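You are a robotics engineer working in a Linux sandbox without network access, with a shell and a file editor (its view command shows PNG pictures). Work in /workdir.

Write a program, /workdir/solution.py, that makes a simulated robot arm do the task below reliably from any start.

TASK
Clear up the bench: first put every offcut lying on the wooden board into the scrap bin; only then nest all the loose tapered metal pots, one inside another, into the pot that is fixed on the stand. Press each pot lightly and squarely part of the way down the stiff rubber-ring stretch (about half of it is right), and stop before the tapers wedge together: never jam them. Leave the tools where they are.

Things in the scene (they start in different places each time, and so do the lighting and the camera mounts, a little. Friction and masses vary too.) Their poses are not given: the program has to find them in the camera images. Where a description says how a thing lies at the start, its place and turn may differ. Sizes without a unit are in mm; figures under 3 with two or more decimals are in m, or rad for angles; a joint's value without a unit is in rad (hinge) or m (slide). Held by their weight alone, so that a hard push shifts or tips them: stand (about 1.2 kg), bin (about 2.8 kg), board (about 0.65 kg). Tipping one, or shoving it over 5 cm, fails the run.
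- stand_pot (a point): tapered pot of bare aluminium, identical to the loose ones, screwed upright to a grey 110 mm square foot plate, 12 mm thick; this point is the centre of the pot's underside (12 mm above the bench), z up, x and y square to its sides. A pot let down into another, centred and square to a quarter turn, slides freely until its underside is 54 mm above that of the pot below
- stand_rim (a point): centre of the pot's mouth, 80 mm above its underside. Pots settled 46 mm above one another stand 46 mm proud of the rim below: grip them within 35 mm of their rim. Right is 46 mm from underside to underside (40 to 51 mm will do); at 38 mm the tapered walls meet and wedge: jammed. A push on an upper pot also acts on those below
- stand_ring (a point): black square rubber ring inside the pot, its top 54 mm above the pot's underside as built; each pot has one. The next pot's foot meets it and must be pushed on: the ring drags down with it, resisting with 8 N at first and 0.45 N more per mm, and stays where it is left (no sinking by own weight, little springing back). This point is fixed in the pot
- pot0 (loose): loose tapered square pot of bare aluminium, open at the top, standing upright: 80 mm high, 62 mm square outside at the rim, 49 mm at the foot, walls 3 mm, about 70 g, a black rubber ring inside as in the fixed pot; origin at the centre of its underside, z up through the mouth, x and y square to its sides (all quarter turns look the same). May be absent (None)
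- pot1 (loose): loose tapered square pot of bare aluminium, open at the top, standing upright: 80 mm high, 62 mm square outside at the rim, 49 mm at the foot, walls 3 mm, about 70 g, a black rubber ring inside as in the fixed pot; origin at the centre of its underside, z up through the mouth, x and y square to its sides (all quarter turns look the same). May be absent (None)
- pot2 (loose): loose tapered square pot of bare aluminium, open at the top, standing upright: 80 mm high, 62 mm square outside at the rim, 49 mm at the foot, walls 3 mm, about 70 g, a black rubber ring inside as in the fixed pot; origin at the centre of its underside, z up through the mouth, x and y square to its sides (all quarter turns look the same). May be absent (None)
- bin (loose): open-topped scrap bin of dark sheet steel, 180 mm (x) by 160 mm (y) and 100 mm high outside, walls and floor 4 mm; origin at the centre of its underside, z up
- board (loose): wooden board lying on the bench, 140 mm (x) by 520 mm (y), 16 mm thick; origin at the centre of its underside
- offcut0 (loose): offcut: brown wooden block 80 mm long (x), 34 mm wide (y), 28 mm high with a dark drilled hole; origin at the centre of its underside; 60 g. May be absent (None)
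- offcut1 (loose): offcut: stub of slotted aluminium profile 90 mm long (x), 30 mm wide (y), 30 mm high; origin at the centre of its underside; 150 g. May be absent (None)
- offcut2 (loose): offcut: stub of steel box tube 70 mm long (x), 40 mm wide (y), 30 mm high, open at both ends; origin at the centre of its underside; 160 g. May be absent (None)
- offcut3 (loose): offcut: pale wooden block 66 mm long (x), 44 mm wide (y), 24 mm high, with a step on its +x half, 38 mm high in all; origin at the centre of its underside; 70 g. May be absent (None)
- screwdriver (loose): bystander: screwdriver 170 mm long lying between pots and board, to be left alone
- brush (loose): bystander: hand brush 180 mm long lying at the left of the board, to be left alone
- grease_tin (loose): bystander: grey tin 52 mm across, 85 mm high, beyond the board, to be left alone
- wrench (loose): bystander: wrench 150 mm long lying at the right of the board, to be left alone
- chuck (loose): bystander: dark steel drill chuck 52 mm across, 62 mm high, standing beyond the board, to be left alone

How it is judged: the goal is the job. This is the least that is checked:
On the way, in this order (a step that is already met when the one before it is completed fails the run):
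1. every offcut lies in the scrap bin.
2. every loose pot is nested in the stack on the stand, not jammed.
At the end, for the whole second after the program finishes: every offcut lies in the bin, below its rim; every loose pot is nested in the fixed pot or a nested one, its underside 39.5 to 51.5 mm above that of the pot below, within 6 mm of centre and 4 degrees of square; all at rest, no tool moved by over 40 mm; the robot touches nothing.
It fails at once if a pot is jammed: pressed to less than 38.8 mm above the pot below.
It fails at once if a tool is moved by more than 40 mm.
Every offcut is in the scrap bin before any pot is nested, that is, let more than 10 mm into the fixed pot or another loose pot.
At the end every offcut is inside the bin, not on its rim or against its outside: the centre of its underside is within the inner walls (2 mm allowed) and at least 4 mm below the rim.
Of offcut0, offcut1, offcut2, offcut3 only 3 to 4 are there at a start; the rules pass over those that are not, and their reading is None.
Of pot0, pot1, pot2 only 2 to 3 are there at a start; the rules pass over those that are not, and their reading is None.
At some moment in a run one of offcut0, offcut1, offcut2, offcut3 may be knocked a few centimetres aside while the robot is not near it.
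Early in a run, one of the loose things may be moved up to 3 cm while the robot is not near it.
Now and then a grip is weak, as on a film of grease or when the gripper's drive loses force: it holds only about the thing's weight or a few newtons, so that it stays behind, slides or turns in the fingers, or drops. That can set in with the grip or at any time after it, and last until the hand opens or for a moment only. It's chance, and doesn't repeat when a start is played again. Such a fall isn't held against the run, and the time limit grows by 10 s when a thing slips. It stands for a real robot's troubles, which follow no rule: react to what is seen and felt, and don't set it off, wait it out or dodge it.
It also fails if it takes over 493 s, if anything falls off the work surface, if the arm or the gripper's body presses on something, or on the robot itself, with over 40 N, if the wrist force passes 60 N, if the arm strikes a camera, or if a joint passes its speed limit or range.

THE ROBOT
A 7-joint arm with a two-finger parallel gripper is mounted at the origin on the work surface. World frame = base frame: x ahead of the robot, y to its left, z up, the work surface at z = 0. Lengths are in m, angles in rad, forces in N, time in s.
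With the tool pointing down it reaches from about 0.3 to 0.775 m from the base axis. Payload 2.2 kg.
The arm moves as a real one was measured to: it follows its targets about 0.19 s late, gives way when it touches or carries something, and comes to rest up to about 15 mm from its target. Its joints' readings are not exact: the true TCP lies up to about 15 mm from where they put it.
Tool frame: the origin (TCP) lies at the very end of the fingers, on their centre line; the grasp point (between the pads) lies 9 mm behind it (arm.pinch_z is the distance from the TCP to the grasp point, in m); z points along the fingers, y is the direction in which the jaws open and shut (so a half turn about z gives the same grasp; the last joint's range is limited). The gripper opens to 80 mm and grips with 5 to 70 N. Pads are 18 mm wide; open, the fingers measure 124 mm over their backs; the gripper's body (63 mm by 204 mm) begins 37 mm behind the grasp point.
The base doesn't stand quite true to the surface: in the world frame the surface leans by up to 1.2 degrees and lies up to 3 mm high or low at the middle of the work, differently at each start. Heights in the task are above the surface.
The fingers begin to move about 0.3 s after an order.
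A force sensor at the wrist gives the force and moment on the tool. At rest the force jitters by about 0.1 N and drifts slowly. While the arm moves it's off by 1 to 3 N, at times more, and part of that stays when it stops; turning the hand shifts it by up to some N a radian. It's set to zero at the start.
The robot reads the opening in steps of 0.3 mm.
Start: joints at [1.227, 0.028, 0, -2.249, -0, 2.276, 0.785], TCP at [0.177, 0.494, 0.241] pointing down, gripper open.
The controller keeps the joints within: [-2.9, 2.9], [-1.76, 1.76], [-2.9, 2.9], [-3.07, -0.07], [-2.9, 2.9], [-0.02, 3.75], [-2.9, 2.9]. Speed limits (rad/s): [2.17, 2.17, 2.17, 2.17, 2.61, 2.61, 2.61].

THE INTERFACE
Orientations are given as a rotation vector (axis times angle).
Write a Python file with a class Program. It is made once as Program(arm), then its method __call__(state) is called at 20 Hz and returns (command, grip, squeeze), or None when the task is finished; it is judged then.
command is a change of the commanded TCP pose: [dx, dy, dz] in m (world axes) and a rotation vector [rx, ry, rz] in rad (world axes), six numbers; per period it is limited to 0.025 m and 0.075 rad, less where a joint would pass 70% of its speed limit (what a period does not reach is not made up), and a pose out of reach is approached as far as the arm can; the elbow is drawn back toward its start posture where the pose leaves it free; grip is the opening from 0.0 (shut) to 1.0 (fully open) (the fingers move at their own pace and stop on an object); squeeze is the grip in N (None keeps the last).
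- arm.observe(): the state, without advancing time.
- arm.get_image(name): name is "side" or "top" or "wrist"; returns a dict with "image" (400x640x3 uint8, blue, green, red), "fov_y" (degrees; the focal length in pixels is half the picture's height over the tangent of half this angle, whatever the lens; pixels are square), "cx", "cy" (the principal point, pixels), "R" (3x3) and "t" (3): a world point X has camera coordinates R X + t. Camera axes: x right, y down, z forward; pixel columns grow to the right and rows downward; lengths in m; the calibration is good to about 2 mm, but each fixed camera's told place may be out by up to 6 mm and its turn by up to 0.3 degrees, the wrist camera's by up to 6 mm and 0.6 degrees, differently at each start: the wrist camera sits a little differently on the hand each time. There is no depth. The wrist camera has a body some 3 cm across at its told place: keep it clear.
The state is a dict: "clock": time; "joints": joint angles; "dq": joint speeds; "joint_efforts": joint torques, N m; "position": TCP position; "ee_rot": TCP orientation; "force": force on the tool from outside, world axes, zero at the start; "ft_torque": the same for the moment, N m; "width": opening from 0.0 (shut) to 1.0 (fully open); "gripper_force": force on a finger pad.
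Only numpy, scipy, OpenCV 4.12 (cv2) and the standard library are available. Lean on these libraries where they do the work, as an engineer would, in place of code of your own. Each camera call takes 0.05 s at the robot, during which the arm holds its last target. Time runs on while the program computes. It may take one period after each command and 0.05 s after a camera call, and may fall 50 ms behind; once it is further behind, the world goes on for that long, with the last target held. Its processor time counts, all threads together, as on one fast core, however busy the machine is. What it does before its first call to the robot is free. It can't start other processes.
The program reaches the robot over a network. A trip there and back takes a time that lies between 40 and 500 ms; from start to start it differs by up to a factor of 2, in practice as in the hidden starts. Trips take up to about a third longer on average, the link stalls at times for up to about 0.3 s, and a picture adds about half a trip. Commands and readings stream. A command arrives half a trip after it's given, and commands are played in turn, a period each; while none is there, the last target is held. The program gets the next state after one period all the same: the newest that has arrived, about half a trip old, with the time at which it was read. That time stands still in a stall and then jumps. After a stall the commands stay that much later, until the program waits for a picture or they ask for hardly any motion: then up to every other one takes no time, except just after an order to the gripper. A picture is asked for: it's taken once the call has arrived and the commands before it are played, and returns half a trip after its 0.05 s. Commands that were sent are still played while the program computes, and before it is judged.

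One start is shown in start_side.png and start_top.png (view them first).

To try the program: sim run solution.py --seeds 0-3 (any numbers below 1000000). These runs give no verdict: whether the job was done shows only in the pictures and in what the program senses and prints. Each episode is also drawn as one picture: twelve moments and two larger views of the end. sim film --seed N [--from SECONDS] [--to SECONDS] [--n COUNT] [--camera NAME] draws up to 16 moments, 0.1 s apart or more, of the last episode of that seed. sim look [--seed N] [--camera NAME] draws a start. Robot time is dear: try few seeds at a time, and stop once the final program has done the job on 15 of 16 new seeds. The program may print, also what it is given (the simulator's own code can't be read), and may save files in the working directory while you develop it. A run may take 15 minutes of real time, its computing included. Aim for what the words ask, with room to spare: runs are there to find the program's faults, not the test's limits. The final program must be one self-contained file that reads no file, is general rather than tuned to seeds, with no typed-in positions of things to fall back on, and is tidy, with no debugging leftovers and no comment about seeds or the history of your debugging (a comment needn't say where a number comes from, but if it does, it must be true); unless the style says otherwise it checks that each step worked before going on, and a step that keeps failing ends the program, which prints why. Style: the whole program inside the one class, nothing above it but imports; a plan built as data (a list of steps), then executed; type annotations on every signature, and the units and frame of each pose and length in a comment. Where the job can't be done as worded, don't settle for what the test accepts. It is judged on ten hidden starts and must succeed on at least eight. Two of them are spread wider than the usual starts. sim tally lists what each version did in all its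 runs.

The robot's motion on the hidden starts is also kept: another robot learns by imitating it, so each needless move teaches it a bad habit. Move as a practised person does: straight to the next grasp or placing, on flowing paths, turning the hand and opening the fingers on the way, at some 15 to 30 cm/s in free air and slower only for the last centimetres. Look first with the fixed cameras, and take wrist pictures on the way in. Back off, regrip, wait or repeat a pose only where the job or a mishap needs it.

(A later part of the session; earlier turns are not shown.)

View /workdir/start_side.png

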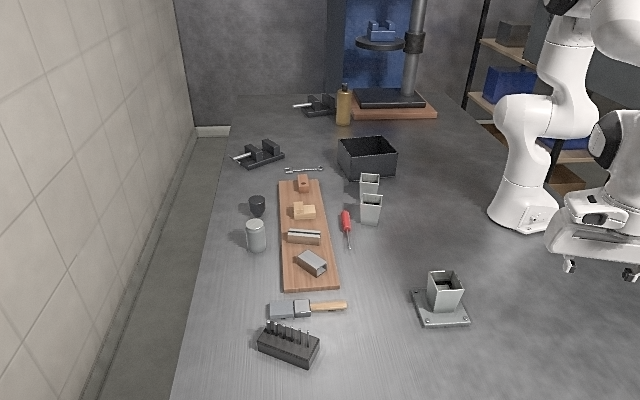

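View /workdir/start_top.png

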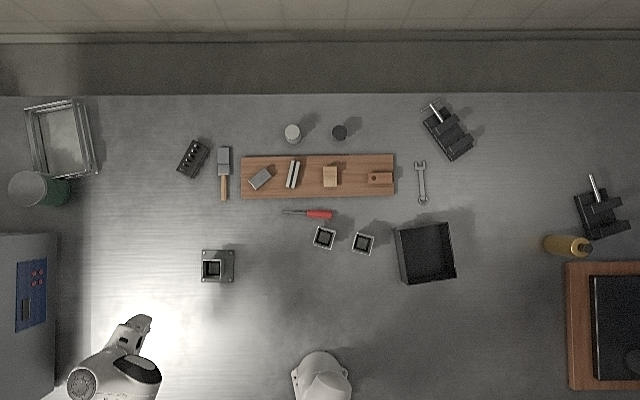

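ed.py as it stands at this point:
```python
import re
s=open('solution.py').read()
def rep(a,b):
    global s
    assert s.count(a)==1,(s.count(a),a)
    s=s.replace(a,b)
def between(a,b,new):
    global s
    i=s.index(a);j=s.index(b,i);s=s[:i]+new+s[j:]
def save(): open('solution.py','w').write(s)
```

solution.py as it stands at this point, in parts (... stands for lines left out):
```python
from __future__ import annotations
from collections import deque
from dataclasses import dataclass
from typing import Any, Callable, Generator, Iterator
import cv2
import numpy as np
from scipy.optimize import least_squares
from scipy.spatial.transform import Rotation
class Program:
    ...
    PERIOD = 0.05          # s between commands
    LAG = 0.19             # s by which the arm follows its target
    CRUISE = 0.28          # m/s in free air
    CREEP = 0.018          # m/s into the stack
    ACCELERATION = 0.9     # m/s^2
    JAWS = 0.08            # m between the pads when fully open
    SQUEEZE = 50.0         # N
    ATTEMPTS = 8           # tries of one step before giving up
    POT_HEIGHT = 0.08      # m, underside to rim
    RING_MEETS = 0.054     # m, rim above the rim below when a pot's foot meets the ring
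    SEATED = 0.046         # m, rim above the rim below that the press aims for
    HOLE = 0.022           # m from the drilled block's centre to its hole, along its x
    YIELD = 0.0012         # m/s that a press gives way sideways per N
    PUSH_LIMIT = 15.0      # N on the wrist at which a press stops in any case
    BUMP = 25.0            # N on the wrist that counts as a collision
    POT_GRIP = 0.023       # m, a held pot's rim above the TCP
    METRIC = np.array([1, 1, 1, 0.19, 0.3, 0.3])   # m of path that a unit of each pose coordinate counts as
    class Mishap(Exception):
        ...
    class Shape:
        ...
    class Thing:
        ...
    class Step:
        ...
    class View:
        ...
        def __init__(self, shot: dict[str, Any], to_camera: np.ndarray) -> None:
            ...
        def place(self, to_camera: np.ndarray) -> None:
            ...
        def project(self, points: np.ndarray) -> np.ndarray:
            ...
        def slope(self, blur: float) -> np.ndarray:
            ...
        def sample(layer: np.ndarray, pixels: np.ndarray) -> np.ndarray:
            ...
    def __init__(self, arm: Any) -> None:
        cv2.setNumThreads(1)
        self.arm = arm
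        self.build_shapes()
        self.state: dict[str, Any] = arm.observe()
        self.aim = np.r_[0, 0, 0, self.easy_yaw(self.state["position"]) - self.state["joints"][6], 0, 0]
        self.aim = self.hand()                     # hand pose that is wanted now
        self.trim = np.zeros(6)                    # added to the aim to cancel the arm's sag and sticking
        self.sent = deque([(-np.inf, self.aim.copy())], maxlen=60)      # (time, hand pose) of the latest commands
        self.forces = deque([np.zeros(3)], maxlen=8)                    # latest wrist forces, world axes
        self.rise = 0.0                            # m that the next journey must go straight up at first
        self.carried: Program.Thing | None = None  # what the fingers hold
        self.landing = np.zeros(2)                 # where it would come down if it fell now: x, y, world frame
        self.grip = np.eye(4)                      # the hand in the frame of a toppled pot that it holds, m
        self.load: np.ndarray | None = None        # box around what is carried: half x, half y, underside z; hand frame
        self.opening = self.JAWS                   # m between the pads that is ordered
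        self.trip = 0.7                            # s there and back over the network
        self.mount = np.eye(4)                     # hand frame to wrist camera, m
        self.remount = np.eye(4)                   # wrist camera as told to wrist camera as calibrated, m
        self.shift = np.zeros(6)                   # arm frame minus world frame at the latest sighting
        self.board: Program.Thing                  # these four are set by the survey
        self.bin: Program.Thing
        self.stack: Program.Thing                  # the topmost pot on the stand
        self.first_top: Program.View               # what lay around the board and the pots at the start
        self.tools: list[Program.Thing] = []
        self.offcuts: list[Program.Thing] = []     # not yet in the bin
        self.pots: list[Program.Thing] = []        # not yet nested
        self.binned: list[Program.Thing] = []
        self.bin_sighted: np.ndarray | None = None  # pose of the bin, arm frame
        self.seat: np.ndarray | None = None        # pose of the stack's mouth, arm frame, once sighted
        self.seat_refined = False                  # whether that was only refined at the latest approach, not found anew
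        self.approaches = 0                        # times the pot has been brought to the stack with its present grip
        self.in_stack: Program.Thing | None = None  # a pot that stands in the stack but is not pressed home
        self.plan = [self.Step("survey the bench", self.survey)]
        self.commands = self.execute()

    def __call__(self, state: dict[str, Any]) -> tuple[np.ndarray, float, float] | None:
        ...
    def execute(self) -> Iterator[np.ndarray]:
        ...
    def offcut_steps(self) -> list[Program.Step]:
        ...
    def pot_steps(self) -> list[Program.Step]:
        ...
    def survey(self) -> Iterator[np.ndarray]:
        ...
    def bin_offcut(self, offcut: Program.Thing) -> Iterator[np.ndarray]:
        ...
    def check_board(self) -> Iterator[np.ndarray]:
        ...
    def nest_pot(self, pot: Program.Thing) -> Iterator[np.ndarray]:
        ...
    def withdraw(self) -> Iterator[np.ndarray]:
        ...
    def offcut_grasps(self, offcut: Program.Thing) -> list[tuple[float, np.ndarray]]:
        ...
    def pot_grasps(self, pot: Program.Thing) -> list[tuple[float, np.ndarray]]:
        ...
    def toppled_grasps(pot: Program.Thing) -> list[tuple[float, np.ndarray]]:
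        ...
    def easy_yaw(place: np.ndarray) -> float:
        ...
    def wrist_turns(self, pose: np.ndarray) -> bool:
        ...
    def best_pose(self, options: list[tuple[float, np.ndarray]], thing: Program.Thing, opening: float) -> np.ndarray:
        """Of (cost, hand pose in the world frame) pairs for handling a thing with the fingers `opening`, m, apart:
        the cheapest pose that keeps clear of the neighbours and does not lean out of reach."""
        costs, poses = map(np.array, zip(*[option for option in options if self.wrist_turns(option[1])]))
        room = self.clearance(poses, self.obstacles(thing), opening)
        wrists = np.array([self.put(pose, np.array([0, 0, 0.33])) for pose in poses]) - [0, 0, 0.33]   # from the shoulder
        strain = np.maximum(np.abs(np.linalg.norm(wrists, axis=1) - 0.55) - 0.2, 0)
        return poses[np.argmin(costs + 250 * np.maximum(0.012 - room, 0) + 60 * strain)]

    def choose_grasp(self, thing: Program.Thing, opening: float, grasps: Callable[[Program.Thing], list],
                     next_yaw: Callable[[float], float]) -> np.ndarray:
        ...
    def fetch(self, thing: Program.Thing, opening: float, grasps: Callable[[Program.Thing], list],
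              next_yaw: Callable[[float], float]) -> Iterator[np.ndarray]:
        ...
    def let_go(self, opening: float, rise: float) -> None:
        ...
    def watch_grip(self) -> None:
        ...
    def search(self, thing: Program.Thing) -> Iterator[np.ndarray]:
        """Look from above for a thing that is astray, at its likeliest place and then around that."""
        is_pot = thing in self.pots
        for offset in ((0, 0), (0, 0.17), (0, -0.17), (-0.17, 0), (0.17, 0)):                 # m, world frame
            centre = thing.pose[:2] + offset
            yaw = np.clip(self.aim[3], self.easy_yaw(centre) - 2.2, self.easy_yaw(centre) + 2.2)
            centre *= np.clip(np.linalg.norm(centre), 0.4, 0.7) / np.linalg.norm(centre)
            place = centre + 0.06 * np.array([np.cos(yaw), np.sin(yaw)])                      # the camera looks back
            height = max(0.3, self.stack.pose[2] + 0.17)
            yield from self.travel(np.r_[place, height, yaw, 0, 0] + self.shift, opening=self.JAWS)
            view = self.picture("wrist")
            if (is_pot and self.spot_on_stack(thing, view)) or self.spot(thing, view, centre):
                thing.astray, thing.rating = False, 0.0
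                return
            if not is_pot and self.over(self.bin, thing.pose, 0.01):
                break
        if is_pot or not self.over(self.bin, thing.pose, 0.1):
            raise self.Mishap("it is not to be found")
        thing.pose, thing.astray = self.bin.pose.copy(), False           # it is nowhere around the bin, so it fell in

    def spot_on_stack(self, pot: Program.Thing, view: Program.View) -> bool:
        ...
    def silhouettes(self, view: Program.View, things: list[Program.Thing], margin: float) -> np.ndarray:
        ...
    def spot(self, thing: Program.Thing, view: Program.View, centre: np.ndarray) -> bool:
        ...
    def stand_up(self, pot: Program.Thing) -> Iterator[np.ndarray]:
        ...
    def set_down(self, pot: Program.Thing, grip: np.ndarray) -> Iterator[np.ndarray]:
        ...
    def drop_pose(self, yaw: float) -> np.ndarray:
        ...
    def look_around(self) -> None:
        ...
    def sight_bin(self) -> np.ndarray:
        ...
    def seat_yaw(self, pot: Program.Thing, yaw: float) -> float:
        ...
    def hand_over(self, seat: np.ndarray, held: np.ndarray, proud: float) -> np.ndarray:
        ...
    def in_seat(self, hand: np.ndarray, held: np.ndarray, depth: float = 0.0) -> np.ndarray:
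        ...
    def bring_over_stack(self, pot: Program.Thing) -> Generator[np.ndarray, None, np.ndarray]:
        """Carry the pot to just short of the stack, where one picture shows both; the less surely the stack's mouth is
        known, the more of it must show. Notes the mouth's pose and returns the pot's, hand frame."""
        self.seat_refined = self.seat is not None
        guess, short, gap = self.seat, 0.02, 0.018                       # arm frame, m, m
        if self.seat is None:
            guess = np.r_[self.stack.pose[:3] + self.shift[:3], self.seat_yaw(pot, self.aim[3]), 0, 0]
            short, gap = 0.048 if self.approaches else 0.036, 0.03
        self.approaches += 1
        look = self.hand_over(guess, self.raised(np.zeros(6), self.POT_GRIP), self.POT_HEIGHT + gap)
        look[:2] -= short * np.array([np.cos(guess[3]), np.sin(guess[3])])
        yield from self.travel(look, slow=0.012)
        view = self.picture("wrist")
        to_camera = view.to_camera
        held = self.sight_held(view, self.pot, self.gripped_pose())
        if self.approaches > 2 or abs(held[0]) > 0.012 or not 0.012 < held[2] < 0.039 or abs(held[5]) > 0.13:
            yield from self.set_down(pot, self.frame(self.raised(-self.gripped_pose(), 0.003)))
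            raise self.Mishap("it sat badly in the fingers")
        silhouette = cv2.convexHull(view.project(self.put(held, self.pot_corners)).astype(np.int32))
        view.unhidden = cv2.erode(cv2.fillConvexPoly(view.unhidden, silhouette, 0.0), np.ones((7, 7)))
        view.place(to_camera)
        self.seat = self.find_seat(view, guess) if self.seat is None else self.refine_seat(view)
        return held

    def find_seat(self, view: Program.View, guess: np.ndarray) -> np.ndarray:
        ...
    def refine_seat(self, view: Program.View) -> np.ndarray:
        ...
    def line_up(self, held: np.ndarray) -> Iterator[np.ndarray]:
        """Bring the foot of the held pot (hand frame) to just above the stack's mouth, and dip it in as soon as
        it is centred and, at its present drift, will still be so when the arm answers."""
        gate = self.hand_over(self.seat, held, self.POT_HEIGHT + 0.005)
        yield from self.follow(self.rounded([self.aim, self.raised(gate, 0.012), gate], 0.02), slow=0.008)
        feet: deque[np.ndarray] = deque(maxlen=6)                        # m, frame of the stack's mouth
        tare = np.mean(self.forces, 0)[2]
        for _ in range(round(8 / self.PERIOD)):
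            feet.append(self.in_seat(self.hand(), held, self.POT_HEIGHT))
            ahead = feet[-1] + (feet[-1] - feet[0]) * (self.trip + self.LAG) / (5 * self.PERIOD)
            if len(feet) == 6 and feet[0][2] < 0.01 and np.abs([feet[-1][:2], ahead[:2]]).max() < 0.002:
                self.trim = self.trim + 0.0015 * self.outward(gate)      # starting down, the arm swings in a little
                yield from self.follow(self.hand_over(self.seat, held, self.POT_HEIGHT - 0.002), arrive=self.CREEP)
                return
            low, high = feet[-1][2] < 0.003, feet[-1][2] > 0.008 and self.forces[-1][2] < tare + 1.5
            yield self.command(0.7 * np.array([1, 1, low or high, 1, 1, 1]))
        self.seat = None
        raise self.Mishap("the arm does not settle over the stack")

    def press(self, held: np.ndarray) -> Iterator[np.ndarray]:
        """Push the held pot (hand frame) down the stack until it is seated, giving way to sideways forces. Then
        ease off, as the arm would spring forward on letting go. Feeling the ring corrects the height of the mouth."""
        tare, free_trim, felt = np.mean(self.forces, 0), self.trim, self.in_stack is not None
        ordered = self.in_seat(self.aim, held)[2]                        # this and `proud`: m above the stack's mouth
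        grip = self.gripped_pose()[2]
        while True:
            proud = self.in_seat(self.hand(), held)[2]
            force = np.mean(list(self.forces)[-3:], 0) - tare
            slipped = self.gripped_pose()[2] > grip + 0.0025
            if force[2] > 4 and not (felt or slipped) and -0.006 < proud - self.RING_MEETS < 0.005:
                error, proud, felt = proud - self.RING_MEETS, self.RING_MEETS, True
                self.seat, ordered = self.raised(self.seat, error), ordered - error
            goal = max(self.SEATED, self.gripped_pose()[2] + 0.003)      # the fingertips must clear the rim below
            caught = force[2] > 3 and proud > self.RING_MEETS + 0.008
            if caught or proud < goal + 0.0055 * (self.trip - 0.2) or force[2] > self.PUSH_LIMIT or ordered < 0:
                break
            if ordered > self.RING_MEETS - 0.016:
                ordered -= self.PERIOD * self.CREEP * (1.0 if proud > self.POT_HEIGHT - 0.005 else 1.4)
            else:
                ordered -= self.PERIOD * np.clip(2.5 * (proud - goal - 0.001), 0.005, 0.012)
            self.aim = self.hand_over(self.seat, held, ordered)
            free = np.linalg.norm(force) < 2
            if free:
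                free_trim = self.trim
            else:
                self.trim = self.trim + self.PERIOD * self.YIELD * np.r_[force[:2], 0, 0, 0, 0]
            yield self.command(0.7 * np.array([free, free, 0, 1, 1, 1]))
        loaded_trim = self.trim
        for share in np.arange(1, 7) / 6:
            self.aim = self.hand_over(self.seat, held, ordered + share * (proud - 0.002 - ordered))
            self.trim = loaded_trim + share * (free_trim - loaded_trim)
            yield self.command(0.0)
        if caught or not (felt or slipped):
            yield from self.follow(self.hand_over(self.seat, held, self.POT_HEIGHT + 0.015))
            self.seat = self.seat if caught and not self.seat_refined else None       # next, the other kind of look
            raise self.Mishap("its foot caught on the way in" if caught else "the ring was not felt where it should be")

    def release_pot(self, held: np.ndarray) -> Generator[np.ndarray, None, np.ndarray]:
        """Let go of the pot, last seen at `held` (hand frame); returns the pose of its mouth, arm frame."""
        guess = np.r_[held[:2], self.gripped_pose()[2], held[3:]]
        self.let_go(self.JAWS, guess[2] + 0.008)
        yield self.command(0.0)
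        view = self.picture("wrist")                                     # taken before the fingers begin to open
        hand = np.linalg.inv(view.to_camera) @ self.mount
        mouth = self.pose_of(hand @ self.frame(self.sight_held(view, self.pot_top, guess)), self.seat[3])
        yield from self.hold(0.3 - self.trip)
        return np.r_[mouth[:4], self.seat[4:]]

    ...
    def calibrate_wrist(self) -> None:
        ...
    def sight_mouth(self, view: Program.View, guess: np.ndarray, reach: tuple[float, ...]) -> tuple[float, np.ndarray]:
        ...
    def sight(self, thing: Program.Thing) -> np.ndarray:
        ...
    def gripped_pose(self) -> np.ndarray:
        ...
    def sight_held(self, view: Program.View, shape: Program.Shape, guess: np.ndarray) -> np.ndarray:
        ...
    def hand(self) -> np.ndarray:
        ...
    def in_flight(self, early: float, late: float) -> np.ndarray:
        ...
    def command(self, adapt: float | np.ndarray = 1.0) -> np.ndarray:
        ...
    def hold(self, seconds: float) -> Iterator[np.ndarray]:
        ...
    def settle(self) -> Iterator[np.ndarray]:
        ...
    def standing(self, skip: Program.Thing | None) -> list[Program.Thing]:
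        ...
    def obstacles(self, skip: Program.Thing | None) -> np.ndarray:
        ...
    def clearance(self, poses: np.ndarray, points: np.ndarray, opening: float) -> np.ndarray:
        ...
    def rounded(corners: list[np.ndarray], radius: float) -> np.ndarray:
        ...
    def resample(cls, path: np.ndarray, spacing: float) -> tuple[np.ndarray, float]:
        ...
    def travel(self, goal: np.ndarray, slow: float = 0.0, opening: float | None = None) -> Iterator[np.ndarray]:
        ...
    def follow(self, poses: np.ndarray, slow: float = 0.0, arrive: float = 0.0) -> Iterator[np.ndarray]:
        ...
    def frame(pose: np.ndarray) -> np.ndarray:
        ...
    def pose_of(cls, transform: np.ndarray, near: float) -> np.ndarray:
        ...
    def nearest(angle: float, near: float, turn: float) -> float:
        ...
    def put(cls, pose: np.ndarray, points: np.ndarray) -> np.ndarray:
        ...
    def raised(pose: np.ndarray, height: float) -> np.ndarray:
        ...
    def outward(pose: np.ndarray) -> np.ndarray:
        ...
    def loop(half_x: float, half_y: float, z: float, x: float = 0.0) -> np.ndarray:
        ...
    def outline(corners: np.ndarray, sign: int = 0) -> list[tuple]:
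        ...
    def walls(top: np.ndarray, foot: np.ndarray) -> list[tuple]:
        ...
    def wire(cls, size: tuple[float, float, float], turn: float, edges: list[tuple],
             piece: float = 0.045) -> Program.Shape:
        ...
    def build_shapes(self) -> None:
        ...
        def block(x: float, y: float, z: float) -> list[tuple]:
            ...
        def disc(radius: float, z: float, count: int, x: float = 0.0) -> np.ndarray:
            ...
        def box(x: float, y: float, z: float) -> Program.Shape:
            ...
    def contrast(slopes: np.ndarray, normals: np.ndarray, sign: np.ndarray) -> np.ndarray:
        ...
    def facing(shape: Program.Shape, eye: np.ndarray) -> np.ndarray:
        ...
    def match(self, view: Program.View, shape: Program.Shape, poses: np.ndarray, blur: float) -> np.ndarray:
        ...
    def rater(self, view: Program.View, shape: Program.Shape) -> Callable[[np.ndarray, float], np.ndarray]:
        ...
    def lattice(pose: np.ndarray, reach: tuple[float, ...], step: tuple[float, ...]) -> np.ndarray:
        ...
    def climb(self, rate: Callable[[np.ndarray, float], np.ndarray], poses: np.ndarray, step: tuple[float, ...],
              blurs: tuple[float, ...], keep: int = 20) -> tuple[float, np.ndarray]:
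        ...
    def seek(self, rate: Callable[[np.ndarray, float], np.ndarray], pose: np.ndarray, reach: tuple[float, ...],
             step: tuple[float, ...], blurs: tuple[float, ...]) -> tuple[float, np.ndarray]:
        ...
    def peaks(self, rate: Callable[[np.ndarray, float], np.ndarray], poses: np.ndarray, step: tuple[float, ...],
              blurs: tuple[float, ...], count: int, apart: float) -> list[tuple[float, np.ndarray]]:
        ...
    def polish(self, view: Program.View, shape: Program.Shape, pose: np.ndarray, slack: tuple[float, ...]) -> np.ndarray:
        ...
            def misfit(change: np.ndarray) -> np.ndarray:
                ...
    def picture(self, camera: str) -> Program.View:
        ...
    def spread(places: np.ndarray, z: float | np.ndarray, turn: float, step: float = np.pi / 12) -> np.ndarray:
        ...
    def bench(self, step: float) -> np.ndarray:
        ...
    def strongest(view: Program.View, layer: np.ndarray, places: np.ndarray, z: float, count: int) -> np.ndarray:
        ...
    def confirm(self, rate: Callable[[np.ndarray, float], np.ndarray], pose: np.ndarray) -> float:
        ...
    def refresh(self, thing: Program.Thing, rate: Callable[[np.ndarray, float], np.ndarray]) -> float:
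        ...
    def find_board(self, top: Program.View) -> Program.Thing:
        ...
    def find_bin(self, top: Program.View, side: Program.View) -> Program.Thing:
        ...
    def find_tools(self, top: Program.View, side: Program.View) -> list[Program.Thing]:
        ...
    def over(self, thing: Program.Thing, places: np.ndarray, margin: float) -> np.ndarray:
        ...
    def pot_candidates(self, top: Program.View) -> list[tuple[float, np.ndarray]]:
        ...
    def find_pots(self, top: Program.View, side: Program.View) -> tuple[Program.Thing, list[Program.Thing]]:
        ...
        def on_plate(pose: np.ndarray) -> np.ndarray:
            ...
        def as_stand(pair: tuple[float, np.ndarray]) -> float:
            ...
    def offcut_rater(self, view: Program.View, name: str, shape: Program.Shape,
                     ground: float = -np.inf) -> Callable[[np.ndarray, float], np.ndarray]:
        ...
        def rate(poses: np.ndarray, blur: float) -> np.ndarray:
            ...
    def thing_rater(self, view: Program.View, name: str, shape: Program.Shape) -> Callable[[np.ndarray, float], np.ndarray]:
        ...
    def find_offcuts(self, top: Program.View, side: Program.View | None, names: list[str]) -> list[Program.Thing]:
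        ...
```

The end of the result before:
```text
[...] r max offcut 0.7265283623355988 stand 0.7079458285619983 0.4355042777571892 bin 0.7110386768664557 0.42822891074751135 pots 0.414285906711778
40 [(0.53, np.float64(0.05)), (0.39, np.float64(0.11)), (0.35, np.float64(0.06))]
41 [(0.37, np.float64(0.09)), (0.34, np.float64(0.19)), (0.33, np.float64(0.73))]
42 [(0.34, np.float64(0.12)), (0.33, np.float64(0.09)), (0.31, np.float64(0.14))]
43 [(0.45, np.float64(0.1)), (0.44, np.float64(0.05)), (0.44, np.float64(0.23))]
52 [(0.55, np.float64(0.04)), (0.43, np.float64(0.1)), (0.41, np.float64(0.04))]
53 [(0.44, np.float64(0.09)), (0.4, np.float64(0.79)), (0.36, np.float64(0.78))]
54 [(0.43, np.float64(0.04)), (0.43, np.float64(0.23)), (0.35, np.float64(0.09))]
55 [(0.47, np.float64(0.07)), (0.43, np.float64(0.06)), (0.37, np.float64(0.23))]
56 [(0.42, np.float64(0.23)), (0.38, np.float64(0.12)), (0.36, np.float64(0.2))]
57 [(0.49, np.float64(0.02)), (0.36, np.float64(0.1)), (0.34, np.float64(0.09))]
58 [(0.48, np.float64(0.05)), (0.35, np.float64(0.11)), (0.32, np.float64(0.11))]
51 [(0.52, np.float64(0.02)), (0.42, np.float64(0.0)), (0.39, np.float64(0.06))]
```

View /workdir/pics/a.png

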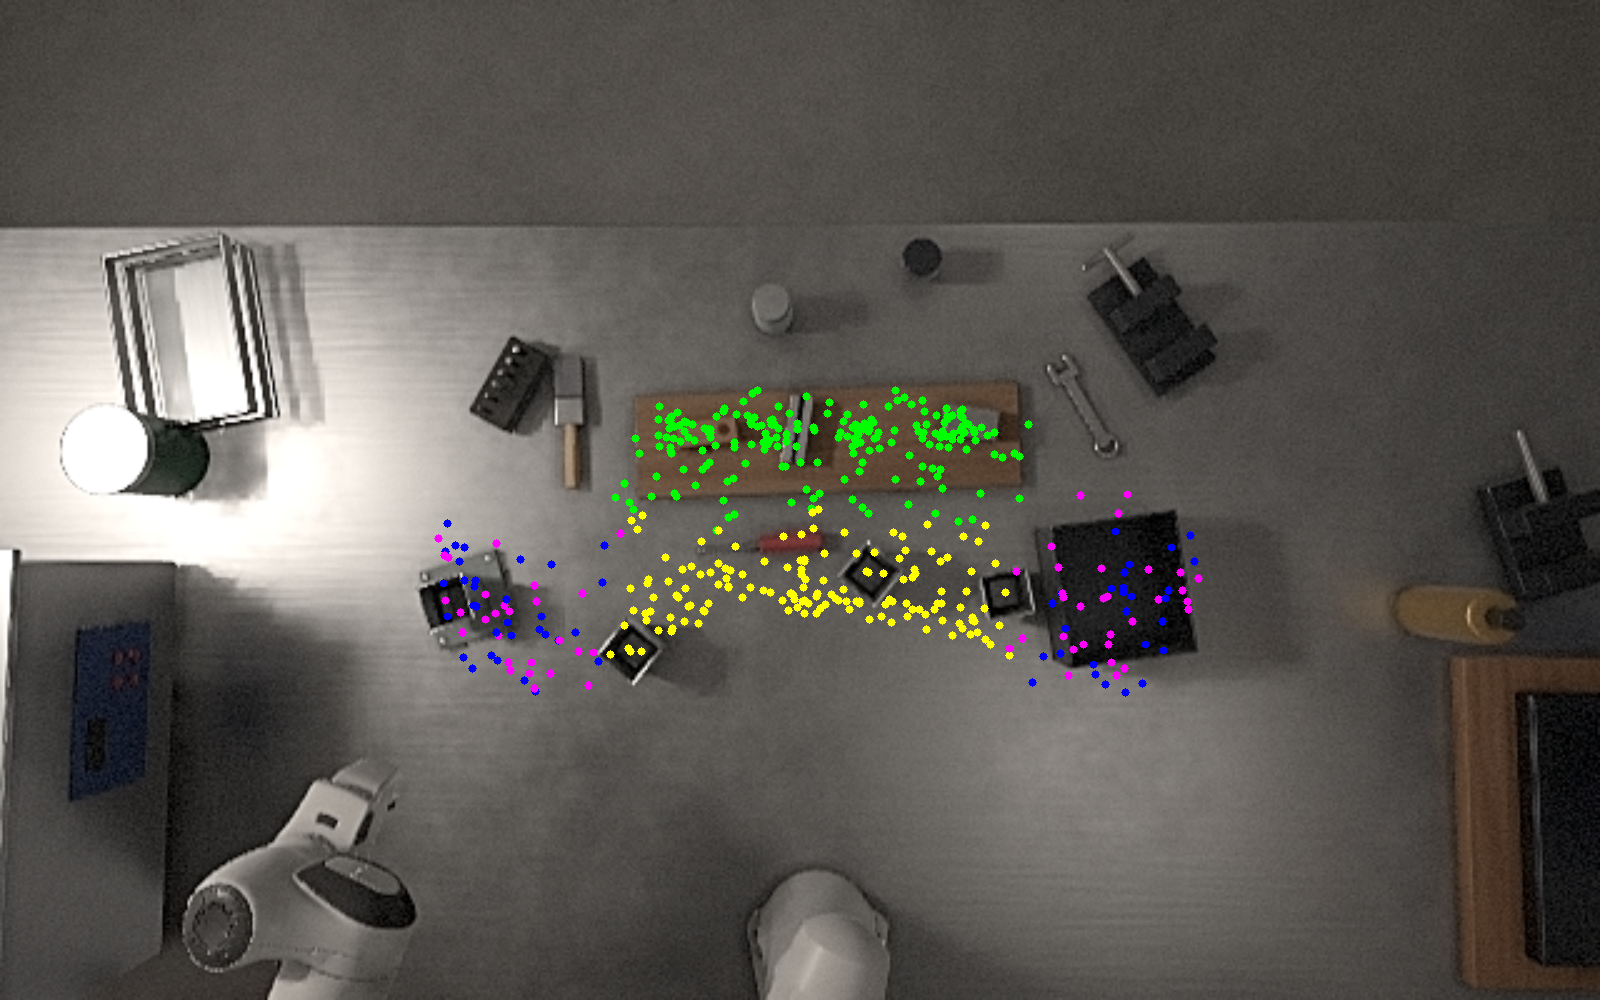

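```bash
cd /workdir && python3 - <<'E'
from ed import *
rep('''        self.seat_refined = False                  # whether that was only refined at the latest approach, not found anew
''','''        self.nudge = np.zeros(6)                   # added to that pose as sighted; learnt when a foot catches
''')
rep("        self.seat_refined = self.seat is not None\n","")
rep("self.seat = self.find_seat(view, guess) if self.seat is None else self.refine_seat(view)","self.seat = (self.find_seat(view, guess) if self.seat is None else self.refine_seat(view)) + self.nudge")
between('''        if caught or not (felt or slipped):''','''    def release_pot''','''        if caught:                                                       # the moment tells on which side
            force, moment = self.forces[-1] - tare, self.state["ft_torque"] - free_moment
            side = (np.array([-moment[1], moment[0]]) - self.SENSOR * force[:2]) / max(force[2], 3)    # m, world axes
            self.nudge[:2] -= 0.0015 * side / max(np.linalg.norm(side), 0.024)
        if caught or not (felt or slipped):
            yield from self.follow(self.hand_over(self.seat, held, self.POT_HEIGHT + 0.015))
            self.seat, self.in_stack = None, None
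            raise self.Mishap("its foot caught on the way in" if caught else "the ring was not felt")

''')
rep('''        grip = self.gripped_pose()[2]
''','''        free_moment, grip = np.array(self.state["ft_torque"]), self.gripped_pose()[2]
''')
rep('''    BUMP =''','''    SENSOR = 0.2           # m from a held pot's foot up to the force sensor
    BUMP =''')
rep('''                self.trim = self.trim + 0.0015 * self.outward(gate)      # starting down, the arm swings in a little
''','''                # On starting down, the arm swings in a little, and trim that only fought sticking joints takes effect.
                outward = self.outward(gate)
                self.trim = self.trim + np.clip(0.0025 - 0.6 * self.trim @ outward, -0.002, 0.005) * outward
''')
rep('''        costs, poses = map(np.array, zip(*[option for option in options if self.wrist_turns(option[1])]))
''','''        costs = np.array([cost + 100 * (not self.wrist_turns(pose)) for cost, pose in options])
        poses = np.array([pose for _, pose in options])
''')
rep('''        is_pot = thing in self.pots
        for offset''','''        is_pot, self.in_stack = thing in self.pots, None
        for offset''')
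save()
E
awk 'length>120{print FILENAME": "FNR": "length}' solution.py; python3 -m pyflakes solution.py 2>&1 | head; sed -n 1,470p solution.py
```

```text
solution.py: 250: 121
solution.py: 273: 121
solution.py: 293: 122
solution.py: 306: 122
solution.py: 401: 133
solution.py: 411: 121
solution.py: 414: 121
solution.py: 428: 128
solution.py: 451: 123
solution.py: 485: 121
solution.py: 614: 123
solution.py: 663: 122
solution.py: 691: 121
solution.py: 773: 133
solution.py: 793: 131
solution.py: 814: 123
solution.py: 916: 126
solution.py: 927: 129
solution.py: 928: 128
solution.py: 968: 121
solution.py: 973: 122
solution.py: 988: 133
solution.py: 1030: 121
solution.py: 1031: 121
solution.py: 1055: 123
solution.py: 1124: 121
solution.py: 1196: 124
solution.py: 1207: 123
solution.py: 1217: 125
solution.py: 1220: 125
solution.py: 1230: 125
from __future__ import annotations

from collections import deque
from dataclasses import dataclass
from typing import Any, Callable, Generator, Iterator

import cv2
import numpy as np
from scipy.optimize import least_squares
from scipy.spatial.transform import Rotation


class Program:
    """Bins the offcuts, then nests the loose pots into the pot on the stand.

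    It surveys the bench, builds a plan (a list of steps) and executes it, checking each step.

    Lengths are in m, angles in rad, forces in N, times in s. A pose is [x, y, z, yaw, tilt_x, tilt_y]: a yaw
    about z, then a tilt given as a rotation vector about x and y. Poses are in one of three frames:
      world: the base frame as the fixed cameras see it;
      arm:   the base frame as the joint readings and the wrist camera see it (a centimetre or two from world);
      hand:  at the TCP, x toward the wrist camera, y along the jaws' travel, z up the fingers toward the wrist.
    The pose of the hand is that of the hand frame, in the arm frame unless said otherwise.
    """

    PERIOD = 0.05          # s between commands
    LAG = 0.19             # s by which the arm follows its target
    CRUISE = 0.28          # m/s in free air
    CREEP = 0.018          # m/s into the stack
    ACCELERATION = 0.9     # m/s^2
    JAWS = 0.08            # m between the pads when fully open
    SQUEEZE = 50.0         # N
    ATTEMPTS = 8           # tries of one step before giving up
    POT_HEIGHT = 0.08      # m, underside to rim
    RING_MEETS = 0.054     # m, rim above the rim below when a pot's foot meets the ring
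    SEATED = 0.046         # m, rim above the rim below that the press aims for
    HOLE = 0.022           # m from the drilled block's centre to its hole, along its x
    YIELD = 0.0012         # m/s that a press gives way sideways per N
    PUSH_LIMIT = 15.0      # N on the wrist at which a press stops in any case
    SENSOR = 0.2           # m from a held pot's foot up to the force sensor
    BUMP = 25.0            # N on the wrist that counts as a collision
    POT_GRIP = 0.023       # m, a held pot's rim above the TCP
    METRIC = np.array([1, 1, 1, 0.19, 0.3, 0.3])   # m of path that a unit of each pose coordinate counts as

    class Mishap(Exception):
        """A step did not work; the message says why."""

    @dataclass
    class Shape:
        """Wire model of a thing; lengths in m, in the thing's own frame."""
        size: tuple[float, float, float]   # extent along x, y, z
        turn: float                        # smallest yaw, rad, after which it looks the same
        edges: np.ndarray                  # (n, 2, 3) end points
        sign: np.ndarray                   # (n,) the edge's left side is: 1 brighter, -1 darker, 2 warmer, 0 either
        faces: np.ndarray                  # (n, 2, 3) outward normals of the faces that meet at the edge

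    @dataclass(eq=False)
    class Thing:
        """Something on the bench."""
        name: str
        shape: Program.Shape
        pose: np.ndarray                   # world frame
        rating: float = 0.0                # how well the top camera showed it, 0 to 1; 0 if the pose is not from there
        astray: bool = False               # it fell or was not found at its pose, and must be searched for

    @dataclass
    class Step:
        """One entry of the plan."""
        title: str
        action: Callable[..., Iterator[np.ndarray]]
        things: tuple[Program.Thing, ...] = ()

    class View:
        """One picture, with its camera placed in the frame in which things are sought."""

        def __init__(self, shot: dict[str, Any], to_camera: np.ndarray) -> None:
            """to_camera: 4x4 transform, m, from that frame to the camera's."""
            image = shot["image"].astype(np.float32)
            focal = image.shape[0] / 2 / np.tan(np.radians(shot["fov_y"]) / 2)
            self.lens = np.array([[focal, 0, shot["cx"]], [0, focal, shot["cy"]], [0, 0, 1]])
            blue, _, red = cv2.split(image)
            self.tone = cv2.merge([np.log(cv2.cvtColor(image, cv2.COLOR_BGR2GRAY) + 20),
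                                   2 * (red - blue) / (red + blue + 40)])       # brightness, warmth
            self.slopes: dict[float, np.ndarray] = {}
            self.unhidden: np.ndarray | None = None                      # 0 where the picture tells nothing, else 1
            self.place(to_camera)

        def place(self, to_camera: np.ndarray) -> None:
            """Express the camera in another frame; to_camera as above."""
            self.to_camera = to_camera
            self.matrix = self.lens @ to_camera[:3]
            self.eye = np.linalg.inv(to_camera)[:3, 3]

        def project(self, points: np.ndarray) -> np.ndarray:
            """Pixels (..., 2) of points (..., 3), m, in the view's frame."""
            matrix = self.matrix.astype(points.dtype)
            image = matrix[:, :3] @ points.reshape(-1, 3).T + matrix[:, 3:]
            return (image[:2] / np.maximum(image[2], 1e-3)).T.reshape(*points.shape[:-1], 2)

        def slope(self, blur: float) -> np.ndarray:
            """Gradients of the tone at a blur in pixels, scaled to read as the height of a step."""
            if blur not in self.slopes:
                soft = cv2.GaussianBlur(self.tone, (0, 0), blur)
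                scale = 2.5 * np.hypot(blur, 0.9) / 8
                self.slopes[blur] = cv2.merge([cv2.Sobel(soft, -1, 1, 0, scale=scale),
                                               cv2.Sobel(soft, -1, 0, 1, scale=scale)])
            return self.slopes[blur]

        @staticmethod
        def sample(layer: np.ndarray, pixels: np.ndarray) -> np.ndarray:
            """Values (n, ..., channels) of a layer at pixels (n, ..., 2); zero outside the picture."""
            grid = np.ascontiguousarray(pixels.reshape(len(pixels), -1, 2), np.float32)
            parts = [cv2.remap(layer, grid[i:i + 30000], None, cv2.INTER_LINEAR) for i in range(0, len(grid), 30000)]
            return np.concatenate(parts).reshape(*pixels.shape[:-1], -1)

    # ------------------------------------------------------------------ the plan and its execution

    def __init__(self, arm: Any) -> None:
        cv2.setNumThreads(1)
        self.arm = arm
        self.build_shapes()
        self.state: dict[str, Any] = arm.observe()
        self.aim = np.r_[0, 0, 0, self.easy_yaw(self.state["position"]) - self.state["joints"][6], 0, 0]
        self.aim = self.hand()                     # hand pose that is wanted now
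        self.trim = np.zeros(6)                    # added to the aim to cancel the arm's sag and sticking
        self.sent = deque([(-np.inf, self.aim.copy())], maxlen=60)      # (time, hand pose) of the latest commands
        self.forces = deque([np.zeros(3)], maxlen=8)                    # latest wrist forces, world axes
        self.rise = 0.0                            # m that the next journey must go straight up at first
        self.carried: Program.Thing | None = None  # what the fingers hold
        self.landing = np.zeros(2)                 # where it would come down if it fell now: x, y, world frame
        self.grip = np.eye(4)                      # the hand in the frame of a toppled pot that it holds, m
        self.load: np.ndarray | None = None        # box around what is carried: half x, half y, underside z; hand frame
        self.opening = self.JAWS                   # m between the pads that is ordered
        self.trip = 0.7                            # s there and back over the network
        self.mount = np.eye(4)                     # hand frame to wrist camera, m
        self.remount = np.eye(4)                   # wrist camera as told to wrist camera as calibrated, m
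        self.shift = np.zeros(6)                   # arm frame minus world frame at the latest sighting
        self.board: Program.Thing                  # these four are set by the survey
        self.bin: Program.Thing
        self.stack: Program.Thing                  # the topmost pot on the stand
        self.first_top: Program.View               # what lay around the board and the pots at the start
        self.tools: list[Program.Thing] = []
        self.offcuts: list[Program.Thing] = []     # not yet in the bin
        self.pots: list[Program.Thing] = []        # not yet nested
        self.binned: list[Program.Thing] = []
        self.bin_sighted: np.ndarray | None = None  # pose of the bin, arm frame
        self.seat: np.ndarray | None = None        # pose of the stack's mouth, arm frame, once sighted
        self.nudge = np.zeros(6)                   # added to that pose as sighted; learnt when a foot catches
        self.approaches = 0                        # times the pot has been brought to the stack with its present grip
        self.in_stack: Program.Thing | None = None  # a pot that stands in the stack but is not pressed home
        self.plan = [self.Step("survey the bench", self.survey)]
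        self.commands = self.execute()

    def __call__(self, state: dict[str, Any]) -> tuple[np.ndarray, float, float] | None:
        self.state = state
        self.forces.append(np.array(state["force"]))
        command = next(self.commands, None)
        return None if command is None else (command, self.opening / self.JAWS, self.SQUEEZE)

    def execute(self) -> Iterator[np.ndarray]:
        """Run the plan, trying each step again after a mishap; a step may put new steps into the plan."""
        while self.plan:
            step = self.plan.pop(0)
            for attempt in range(self.ATTEMPTS):
                try:
                    if attempt:
                        yield from self.settle()
                    yield from step.action(*step.things)
                    print(f"{self.state['clock']:5.1f} s  done: {step.title}")
                    break
                except self.Mishap as mishap:
                    reason = str(mishap)
                    print(f"{self.state['clock']:5.1f} s  {step.title}: {reason}")
            else:
                print(f"Giving up: '{step.title}' failed {self.ATTEMPTS} times, last because {reason}.")
                return

    def offcut_steps(self) -> list[Program.Step]:
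        """Steps that clear the known offcuts, starting with the one nearest to the hand."""
        order = sorted(self.offcuts, key=lambda thing: np.linalg.norm(thing.pose[:2] - self.aim[:2]))
        return ([self.Step(f"bin the {thing.name}", self.bin_offcut, (thing,)) for thing in order]
                + [self.Step("check that the board is clear", self.check_board)])

    def pot_steps(self) -> list[Program.Step]:
        """Steps that nest the known pots; those near the stand go first, while the stack is low."""
        order = sorted(self.pots, key=lambda thing: np.linalg.norm(thing.pose[:2] - self.stack.pose[:2]))
        return ([self.Step(f"nest {thing.name}", self.nest_pot, (thing,)) for thing in order]
                + [self.Step("withdraw", self.withdraw)])

    # ------------------------------------------------------------------ steps

    def survey(self) -> Iterator[np.ndarray]:
        """Find everything with the fixed cameras, calibrate the wrist camera, and plan the offcuts."""
        top, side = self.picture("top"), self.picture("side")
        self.board = self.find_board(top)
        self.bin = self.find_bin(top, side)
        self.tools = self.find_tools(top, side)
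        self.stack, self.pots = self.find_pots(top, side)
        self.offcuts = self.find_offcuts(top, side, list(self.offcut_shapes))
        top.unhidden = 1 - self.silhouettes(top, [self.board, *self.pots], 0.015)
        self.first_top = top
        self.calibrate_wrist()
        print(f"Found {len(self.pots)} loose pots and the {', '.join(thing.name for thing in self.offcuts)}.")
        self.plan = self.offcut_steps()
        yield from ()

    def bin_offcut(self, offcut: Program.Thing) -> Iterator[np.ndarray]:
        """Pick an offcut and let it go low inside the bin."""
        if offcut.astray:
            yield from self.search(offcut)
        if not self.over(self.bin, offcut.pose, -0.01):
            if self.carried is None:
                opening = min(offcut.shape.size[1] + 0.03, self.JAWS)
                yield from self.fetch(offcut, opening, self.offcut_grasps, lambda yaw: self.drop_pose(yaw)[3])
                self.look_around()
            self.load = np.array([0.048, 0.024, -0.03])                  # room for it to tip in the fingers
            if self.bin_sighted is None:
                above = self.drop_pose(self.aim[3])
                above[:3] = self.bin.pose[:3] + self.shift[:3] + [0, 0, 0.19]
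                yield from self.travel(above)
                self.bin_sighted = self.sight_bin()
            yield from self.travel(self.drop_pose(self.aim[3]), slow=0.015)
            self.let_go(self.state["width"] * self.JAWS + 0.008, 0.02)
            yield from self.hold(0.3 if len(self.offcuts) > 1 else 0.05)  # the last one's wait is the board's check
        self.offcuts.remove(offcut)
        self.binned.append(offcut)

    def check_board(self) -> Iterator[np.ndarray]:
        """Make sure that no offcut is left on the board, see whether a pot has been moved, and plan what is next."""
        top = self.picture("top")
        done = [offcut.name for offcut in self.binned]
        self.offcuts = self.find_offcuts(top, None, [name for name in self.offcut_shapes if name not in done])
        for thing in [self.stack, *self.pots]:
            self.refresh(thing, self.rater(top, self.pot_from_top))
        self.plan = self.offcut_steps() if self.offcuts else self.pot_steps()
        yield from ()

    def nest_pot(self, pot: Program.Thing) -> Iterator[np.ndarray]:
        """Pick a pot, let it down into the stack and press it half-way down the ring."""
        if pot.astray:
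            yield from self.search(pot)
        if pot.shape is self.toppled_pot:
            yield from self.stand_up(pot)
        if self.carried is None:
            yield from self.fetch(pot, self.JAWS, self.pot_grasps, lambda yaw: self.seat_yaw(pot, yaw))
            yield from self.hold(0.45)
            self.load, self.rise = np.array([0.033, 0.033, self.POT_GRIP - self.POT_HEIGHT]), 0.01
            self.approaches = 0
        if pot is self.in_stack:
            yield from self.hold(0.3)                                    # the closing fingers draw the hand over the pot
            held = self.sight_held(self.picture("wrist"), self.pot_top, self.gripped_pose())
        else:
            held = yield from self.bring_over_stack(pot)
            yield from self.line_up(held)
        yield from self.press(held)
        mouth = yield from self.release_pot(held)
        pot.pose, self.in_stack = np.r_[mouth[:4], 0, 0] - self.shift, pot
        proud = mouth[2] - self.seat[2]
        if proud > self.SEATED + 0.003:
            raise self.Mishap(f"it still stands {proud * 1000:.1f} mm proud")
        print(f"{pot.name} stands {proud * 1000:.1f} mm above the pot below.")
        self.pots.remove(pot)
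        self.seat, self.stack.pose, self.in_stack = mouth, pot.pose, None

    def withdraw(self) -> Iterator[np.ndarray]:
        """Lift the hand clear of the stack."""
        yield from self.follow(self.raised(self.aim, 0.08))
        yield from self.hold(0.2)

    # ------------------------------------------------------------------ grasping

    def offcut_grasps(self, offcut: Program.Thing) -> list[tuple[float, np.ndarray]]:
        """(penalty, hand pose in the offcut's frame): across its middle, or shifted, higher or leaning to keep clear."""
        height = offcut.shape.size[2]
        return [(25 * abs(x) + 60 * extra + 6 * abs(roll) + 3 * abs(pitch),
                 np.array([x, 0, 0.009 + extra + 0.025 * abs(roll), yaw, roll, pitch]))
                for yaw in (0, np.pi) for x in (0, -0.014, 0.014) for extra in (0, min(height - 0.021, 0.007))
                for roll, pitch in ((0, 0), (0.12, 0), (-0.12, 0), (0.24, 0), (-0.24, 0), (0, 0.3), (0, -0.3))]

    def pot_grasps(self, pot: Program.Thing) -> list[tuple[float, np.ndarray]]:
        """(penalty, hand pose in the pot's frame): across two opposite walls, a little below the rim."""
        return [(100 * higher, np.array([0, 0, higher - self.POT_GRIP, quarter * np.pi / 2, 0, 0]))
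                for quarter in range(1 if pot is self.in_stack else 4) for higher in (0, 0.005)]

    @staticmethod
    def toppled_grasps(pot: Program.Thing) -> list[tuple[float, np.ndarray]]:
        """(penalty, hand pose in the toppled pot's frame): across its side walls, best leaning toward its mouth."""
        return [(3 * (0.45 - lean), np.array([0.014, 0, 0.04, yaw, 0, lean]))
                for yaw in (0, np.pi) for lean in (0, 0.25, 0.45)]

    @staticmethod
    def easy_yaw(place: np.ndarray) -> float:
        """Yaw, rad, of the hand over a place (x, y in m, either frame) with the last joint at the middle of its range."""
        return float(np.pi / 4 + np.arctan2(place[1], place[0]))

    def wrist_turns(self, pose: np.ndarray) -> bool:
        """Whether the last joint, with some range in hand, allows a hand pose's yaw."""
        return abs(self.easy_yaw(pose) - pose[3]) < 2.65 - 0.5 * np.linalg.norm(pose[4:])

    def best_pose(self, options: list[tuple[float, np.ndarray]], thing: Program.Thing, opening: float) -> np.ndarray:
        """Of (cost, hand pose in the world frame) pairs for handling a thing with the fingers `opening`, m, apart:
        the cheapest pose that keeps clear of the neighbours and does not lean out of reach."""
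        costs = np.array([cost + 100 * (not self.wrist_turns(pose)) for cost, pose in options])
        poses = np.array([pose for _, pose in options])
        room = self.clearance(poses, self.obstacles(thing), opening)
        wrists = np.array([self.put(pose, np.array([0, 0, 0.33])) for pose in poses]) - [0, 0, 0.33]   # from the shoulder
        strain = np.maximum(np.abs(np.linalg.norm(wrists, axis=1) - 0.55) - 0.2, 0)
        return poses[np.argmin(costs + 250 * np.maximum(0.012 - room, 0) + 60 * strain)]

    def choose_grasp(self, thing: Program.Thing, opening: float, grasps: Callable[[Program.Thing], list],
                     next_yaw: Callable[[float], float]) -> np.ndarray:
        """The best grasp (hand pose, world frame), counting the turning to it and on to `next_yaw`, rad."""
        options = []
        for penalty, grasp in grasps(thing):
            pose = self.pose_of(self.frame(thing.pose) @ self.frame(grasp), self.easy_yaw(thing.pose))
            options.append((penalty + 0.4 * (abs(pose[3] - self.aim[3]) + abs(next_yaw(pose[3]) - pose[3])), pose))
        return self.best_pose(options, thing, opening)

    def fetch(self, thing: Program.Thing, opening: float, grasps: Callable[[Program.Thing], list],
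              next_yaw: Callable[[float], float]) -> Iterator[np.ndarray]:
        """Go over a thing with the fingers `opening`, m, apart, sight it, come down, and order the grip."""
        hover = self.choose_grasp(thing, opening, grasps, next_yaw) + self.shift
        hover[2] = thing.pose[2] + self.shift[2] + thing.shape.size[2] + (0.05 if thing.shape is self.pot else 0.07)
        hover[4:] *= thing.shape is not self.toppled_pot                 # leaning, the camera would look past it
        yield from self.travel(hover, slow=0.006, opening=opening)
        top = self.sight(thing)[2] + thing.shape.size[2]
        grasp = self.choose_grasp(thing, opening, grasps, next_yaw) + self.shift
        above = self.raised(grasp, top + 0.035 - grasp[2])
        if np.linalg.norm((above - self.aim)[[0, 1, 3]] * self.METRIC[[0, 1, 3]]) > 0.05:    # it has been moved
            yield from self.travel(above)
        yield from self.follow(self.rounded([self.aim, above, grasp], 0.04), slow=top + 0.012 - grasp[2])
        self.opening, self.carried, self.landing = 0.0, thing, thing.pose[:2]
        yield self.command(0.0)

    def let_go(self, opening: float, rise: float) -> None:
        """Order the fingers to open to `opening`, m; the hand is then to leave straight up for `rise`, m."""
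        self.opening, self.rise, self.load, self.carried = min(opening, self.JAWS), rise, None, None

    # ------------------------------------------------------------------ when something is dropped

    def watch_grip(self) -> None:
        """Raise a mishap when the fingers have closed on nothing, noting where the thing should be looked for."""
        thing = self.carried
        if thing is None:
            return
        if self.state["width"] * self.JAWS > thing.shape.size[1] - 0.012:
            if self.state["gripper_force"] > 0.2:
                self.landing = self.in_flight(0.2, 0)[-1, :2] - self.shift[:2]
            return
        thing.rating = 0.0
        if np.linalg.norm(self.landing - thing.pose[:2]) > 0.035:
            thing.pose, thing.astray = np.r_[self.landing, thing.pose[2:]], True
        self.let_go(thing.shape.size[1] + 0.015, 0.0)
        raise self.Mishap("it slipped out of the fingers")

    def search(self, thing: Program.Thing) -> Iterator[np.ndarray]:
        """Look from above for a thing that is astray, at its likeliest place and then around that."""
        is_pot, self.in_stack = thing in self.pots, None
        for offset in ((0, 0), (0, 0.17), (0, -0.17), (-0.17, 0), (0.17, 0)):                 # m, world frame
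            centre = thing.pose[:2] + offset
            yaw = np.clip(self.aim[3], self.easy_yaw(centre) - 2.2, self.easy_yaw(centre) + 2.2)
            centre *= np.clip(np.linalg.norm(centre), 0.4, 0.7) / np.linalg.norm(centre)
            place = centre + 0.06 * np.array([np.cos(yaw), np.sin(yaw)])                      # the camera looks back
            height = max(0.3, self.stack.pose[2] + 0.17)
            yield from self.travel(np.r_[place, height, yaw, 0, 0] + self.shift, opening=self.JAWS)
            view = self.picture("wrist")
            if (is_pot and self.spot_on_stack(thing, view)) or self.spot(thing, view, centre):
                thing.astray, thing.rating = False, 0.0
                return
            if not is_pot and self.over(self.bin, thing.pose, 0.01):
                break
        if is_pot or not self.over(self.bin, thing.pose, 0.1):
            raise self.Mishap("it is not to be found")
        thing.pose, thing.astray = self.bin.pose.copy(), False           # it is nowhere around the bin, so it fell in

    def spot_on_stack(self, pot: Program.Thing, view: Program.View) -> bool:
        """Whether a wrist picture shows the pot upright in or on the stack; if so, its pose is noted."""
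        mouth = self.stack.pose + self.shift
        rating, pose = self.sight_mouth(view, self.raised(mouth, 0.066), (0.009, 0.009, 0.012, 0.16))
        if rating < 0.45 or pose[2] < mouth[2] + 0.04:
            return False
        pot.pose, pot.shape = np.r_[pose[:4], 0, 0] - self.shift, self.pot
        self.in_stack = pot if self.seat is not None and pose[2] < mouth[2] + 0.063 else None
        return True

    def silhouettes(self, view: Program.View, things: list[Program.Thing], margin: float) -> np.ndarray:
        """Mask of a picture: 1 where it shows one of the things, widened by a margin, m."""
        mask = np.zeros(view.tone.shape[:2], np.float32)
        for thing in things:
            x, y, z = thing.shape.size
            top = self.put(thing.pose, self.loop(x / 2 + margin, y / 2 + margin, z))
            corners = view.project(np.r_[top, top * [1, 1, 0]] + self.shift[:3])
            cv2.fillConvexPoly(mask, cv2.convexHull(np.clip(corners, -9999, 9999).astype(np.int32)), 1.0)
        return mask

    def spot(self, thing: Program.Thing, view: Program.View, centre: np.ndarray) -> bool:
        """Whether a wrist picture shows a thing lying near `centre` (x, y in m, world frame), in any of the ways it
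        can lie; if so, these are noted. Other known things, and what lay there from the start, are passed over."""
        taken = self.silhouettes(view, self.standing(thing), 0.0)
        for side in (0.055, -0.055):                                     # the fingers
            corners = view.project(self.put(self.aim, np.r_[self.loop(0.012, 0.02, 0), self.loop(0.012, 0.02, 0.04)] + [0, side, 0]))
            cv2.fillConvexPoly(taken, cv2.convexHull(corners.astype(np.int32)), 1.0)
        places = np.pad(self.bench(0.005), ((0, 0), (0, 1)))
        places = places[np.abs(places[:, :2] - centre).max(1) < 0.17]
        places[:, 2] = self.board_shape.size[2] * self.over(self.board, places, 0.0)
        found = []
        for shape in self.ways_to_lie["pot" if thing in self.pots else thing.name]:
            origins = places + self.shift[:3] + [0, 0, self.POT_HEIGHT * (shape is self.pot)]
            origins = origins[view.sample(taken, view.project(origins + [0, 0, shape.size[2]]))[:, 0] < 0.5]
            poses = self.spread(origins, origins[:, 2:], shape.turn, 0.2)
            rate, before = self.thing_rater(view, thing.name, shape), self.thing_rater(self.first_top, thing.name, shape)
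            for rating, pose in self.peaks(rate, poses, (0.005, 0.005, 0.008, 0.2), (2.5, 1.5, 1.0, 0.7), 4, 0.04):
                pose = pose - self.shift
                old = self.seek(before, pose, (0.012, 0.012, 0, 0), (0.004, 0.004, 0, 0.1), (1.0, 0.7))[0] > 0.8 * rating
                if rating > 0.41 and not old:
                    found.append((rating + 0.05 * (shape is thing.shape), pose, shape))
        if found:
            _, thing.pose, thing.shape = max(found, key=lambda entry: entry[0])
        return bool(found)

    def stand_up(self, pot: Program.Thing) -> Iterator[np.ndarray]:
        """Grip a toppled pot, swing it upright, or so nearly that it falls upright, and set it on the cleared board."""
        if self.carried is None:
            yield from self.fetch(pot, self.JAWS, self.toppled_grasps, lambda yaw: yaw)
            self.grip = np.linalg.inv(self.frame(pot.pose + self.shift)) @ self.frame(self.aim)
            yield from self.hold(0.45)
        swing = min(1.47, 1.12 + np.arcsin(self.grip[0, 2]))             # rad; the hand is not to lean more than this
        on_foot = self.frame(np.array([0.0245, 0, 0.005 - self.POT_HEIGHT, 0, 0, -swing]))    # foot's edge, upright pot's frame
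        self.load, self.rise = np.array([0.06, 0.033, -0.06]), 0.03
        yield from self.set_down(pot, on_foot @ self.frame(np.array([0.0393, 0, 0, 0, 0, 0])) @ self.grip)

    def set_down(self, pot: Program.Thing, grip: np.ndarray) -> Iterator[np.ndarray]:
        """Set the held pot on the cleared board; grip: 4x4 transform, m, of the hand in the standing pot's frame."""
        mouths = self.lattice(self.raised(np.zeros(6), self.board_shape.size[2] + self.POT_HEIGHT),
                              (0, 0.18, 0, np.pi), (0, 0.06, 0, np.pi / 6))
        frames = [self.frame(self.board.pose) @ self.frame(mouth) @ grip for mouth in mouths]
        hands = [self.pose_of(frame, self.easy_yaw(frame[:2, 3])) for frame in frames]
        costs = 3 * np.linalg.norm((np.array(hands) - self.aim) * self.METRIC, axis=1)
        hand = self.best_pose(list(zip(costs, hands)), pot, self.JAWS)
        yield from self.travel(hand + self.shift, slow=0.025)
        self.let_go(self.JAWS, 0.06)
        pot.pose, pot.shape, pot.rating = self.pose_of(self.frame(hand) @ np.linalg.inv(grip), 0.0), self.pot, 0.0
        yield from self.settle()

    # ------------------------------------------------------------------ the bin

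    def drop_pose(self, yaw: float) -> np.ndarray:
        """Hand pose for letting go: lengthwise along the bin's y, in two rows by turns, turned least from `yaw`."""
        pose = self.bin.pose + self.shift if self.bin_sighted is None else self.bin_sighted
        place = self.put(pose, np.array([0.024 * (-1) ** len(self.binned), 0, 0.068]))
        options = [np.r_[place, self.nearest(pose[3] + np.pi / 2, yaw, np.pi) + turn, 0, 0] for turn in (0, np.pi, -np.pi)]
        return next(option for option in options if self.wrist_turns(option))

    def look_around(self) -> None:
        """While the fingers close, see whether the bin or a tall tool has been moved; such a bin is sighted anew."""
        top, before = self.picture("top"), self.bin.pose
        for tool in self.tools:
            self.refresh(tool, self.rater(top, tool.shape))
        rating = self.refresh(self.bin, self.rater(top, self.bin_shape))
        if rating < 0.6 * self.bin.rating or np.linalg.norm(self.bin.pose[:2] - before[:2]) > 0.005:
            self.bin_sighted = None

    def sight_bin(self) -> np.ndarray:
        """The bin's pose, arm frame, from the wrist camera."""
        rate = self.rater(self.picture("wrist"), self.bin_rim)
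        return self.seek(rate, self.bin.pose + self.shift, (0.03, 0.03, 0.016, 0.06), (0.003, 0.003, 0.008, 0.06),
                         (2.5, 1.5, 0.7))[1]

    # ------------------------------------------------------------------ the stack
```

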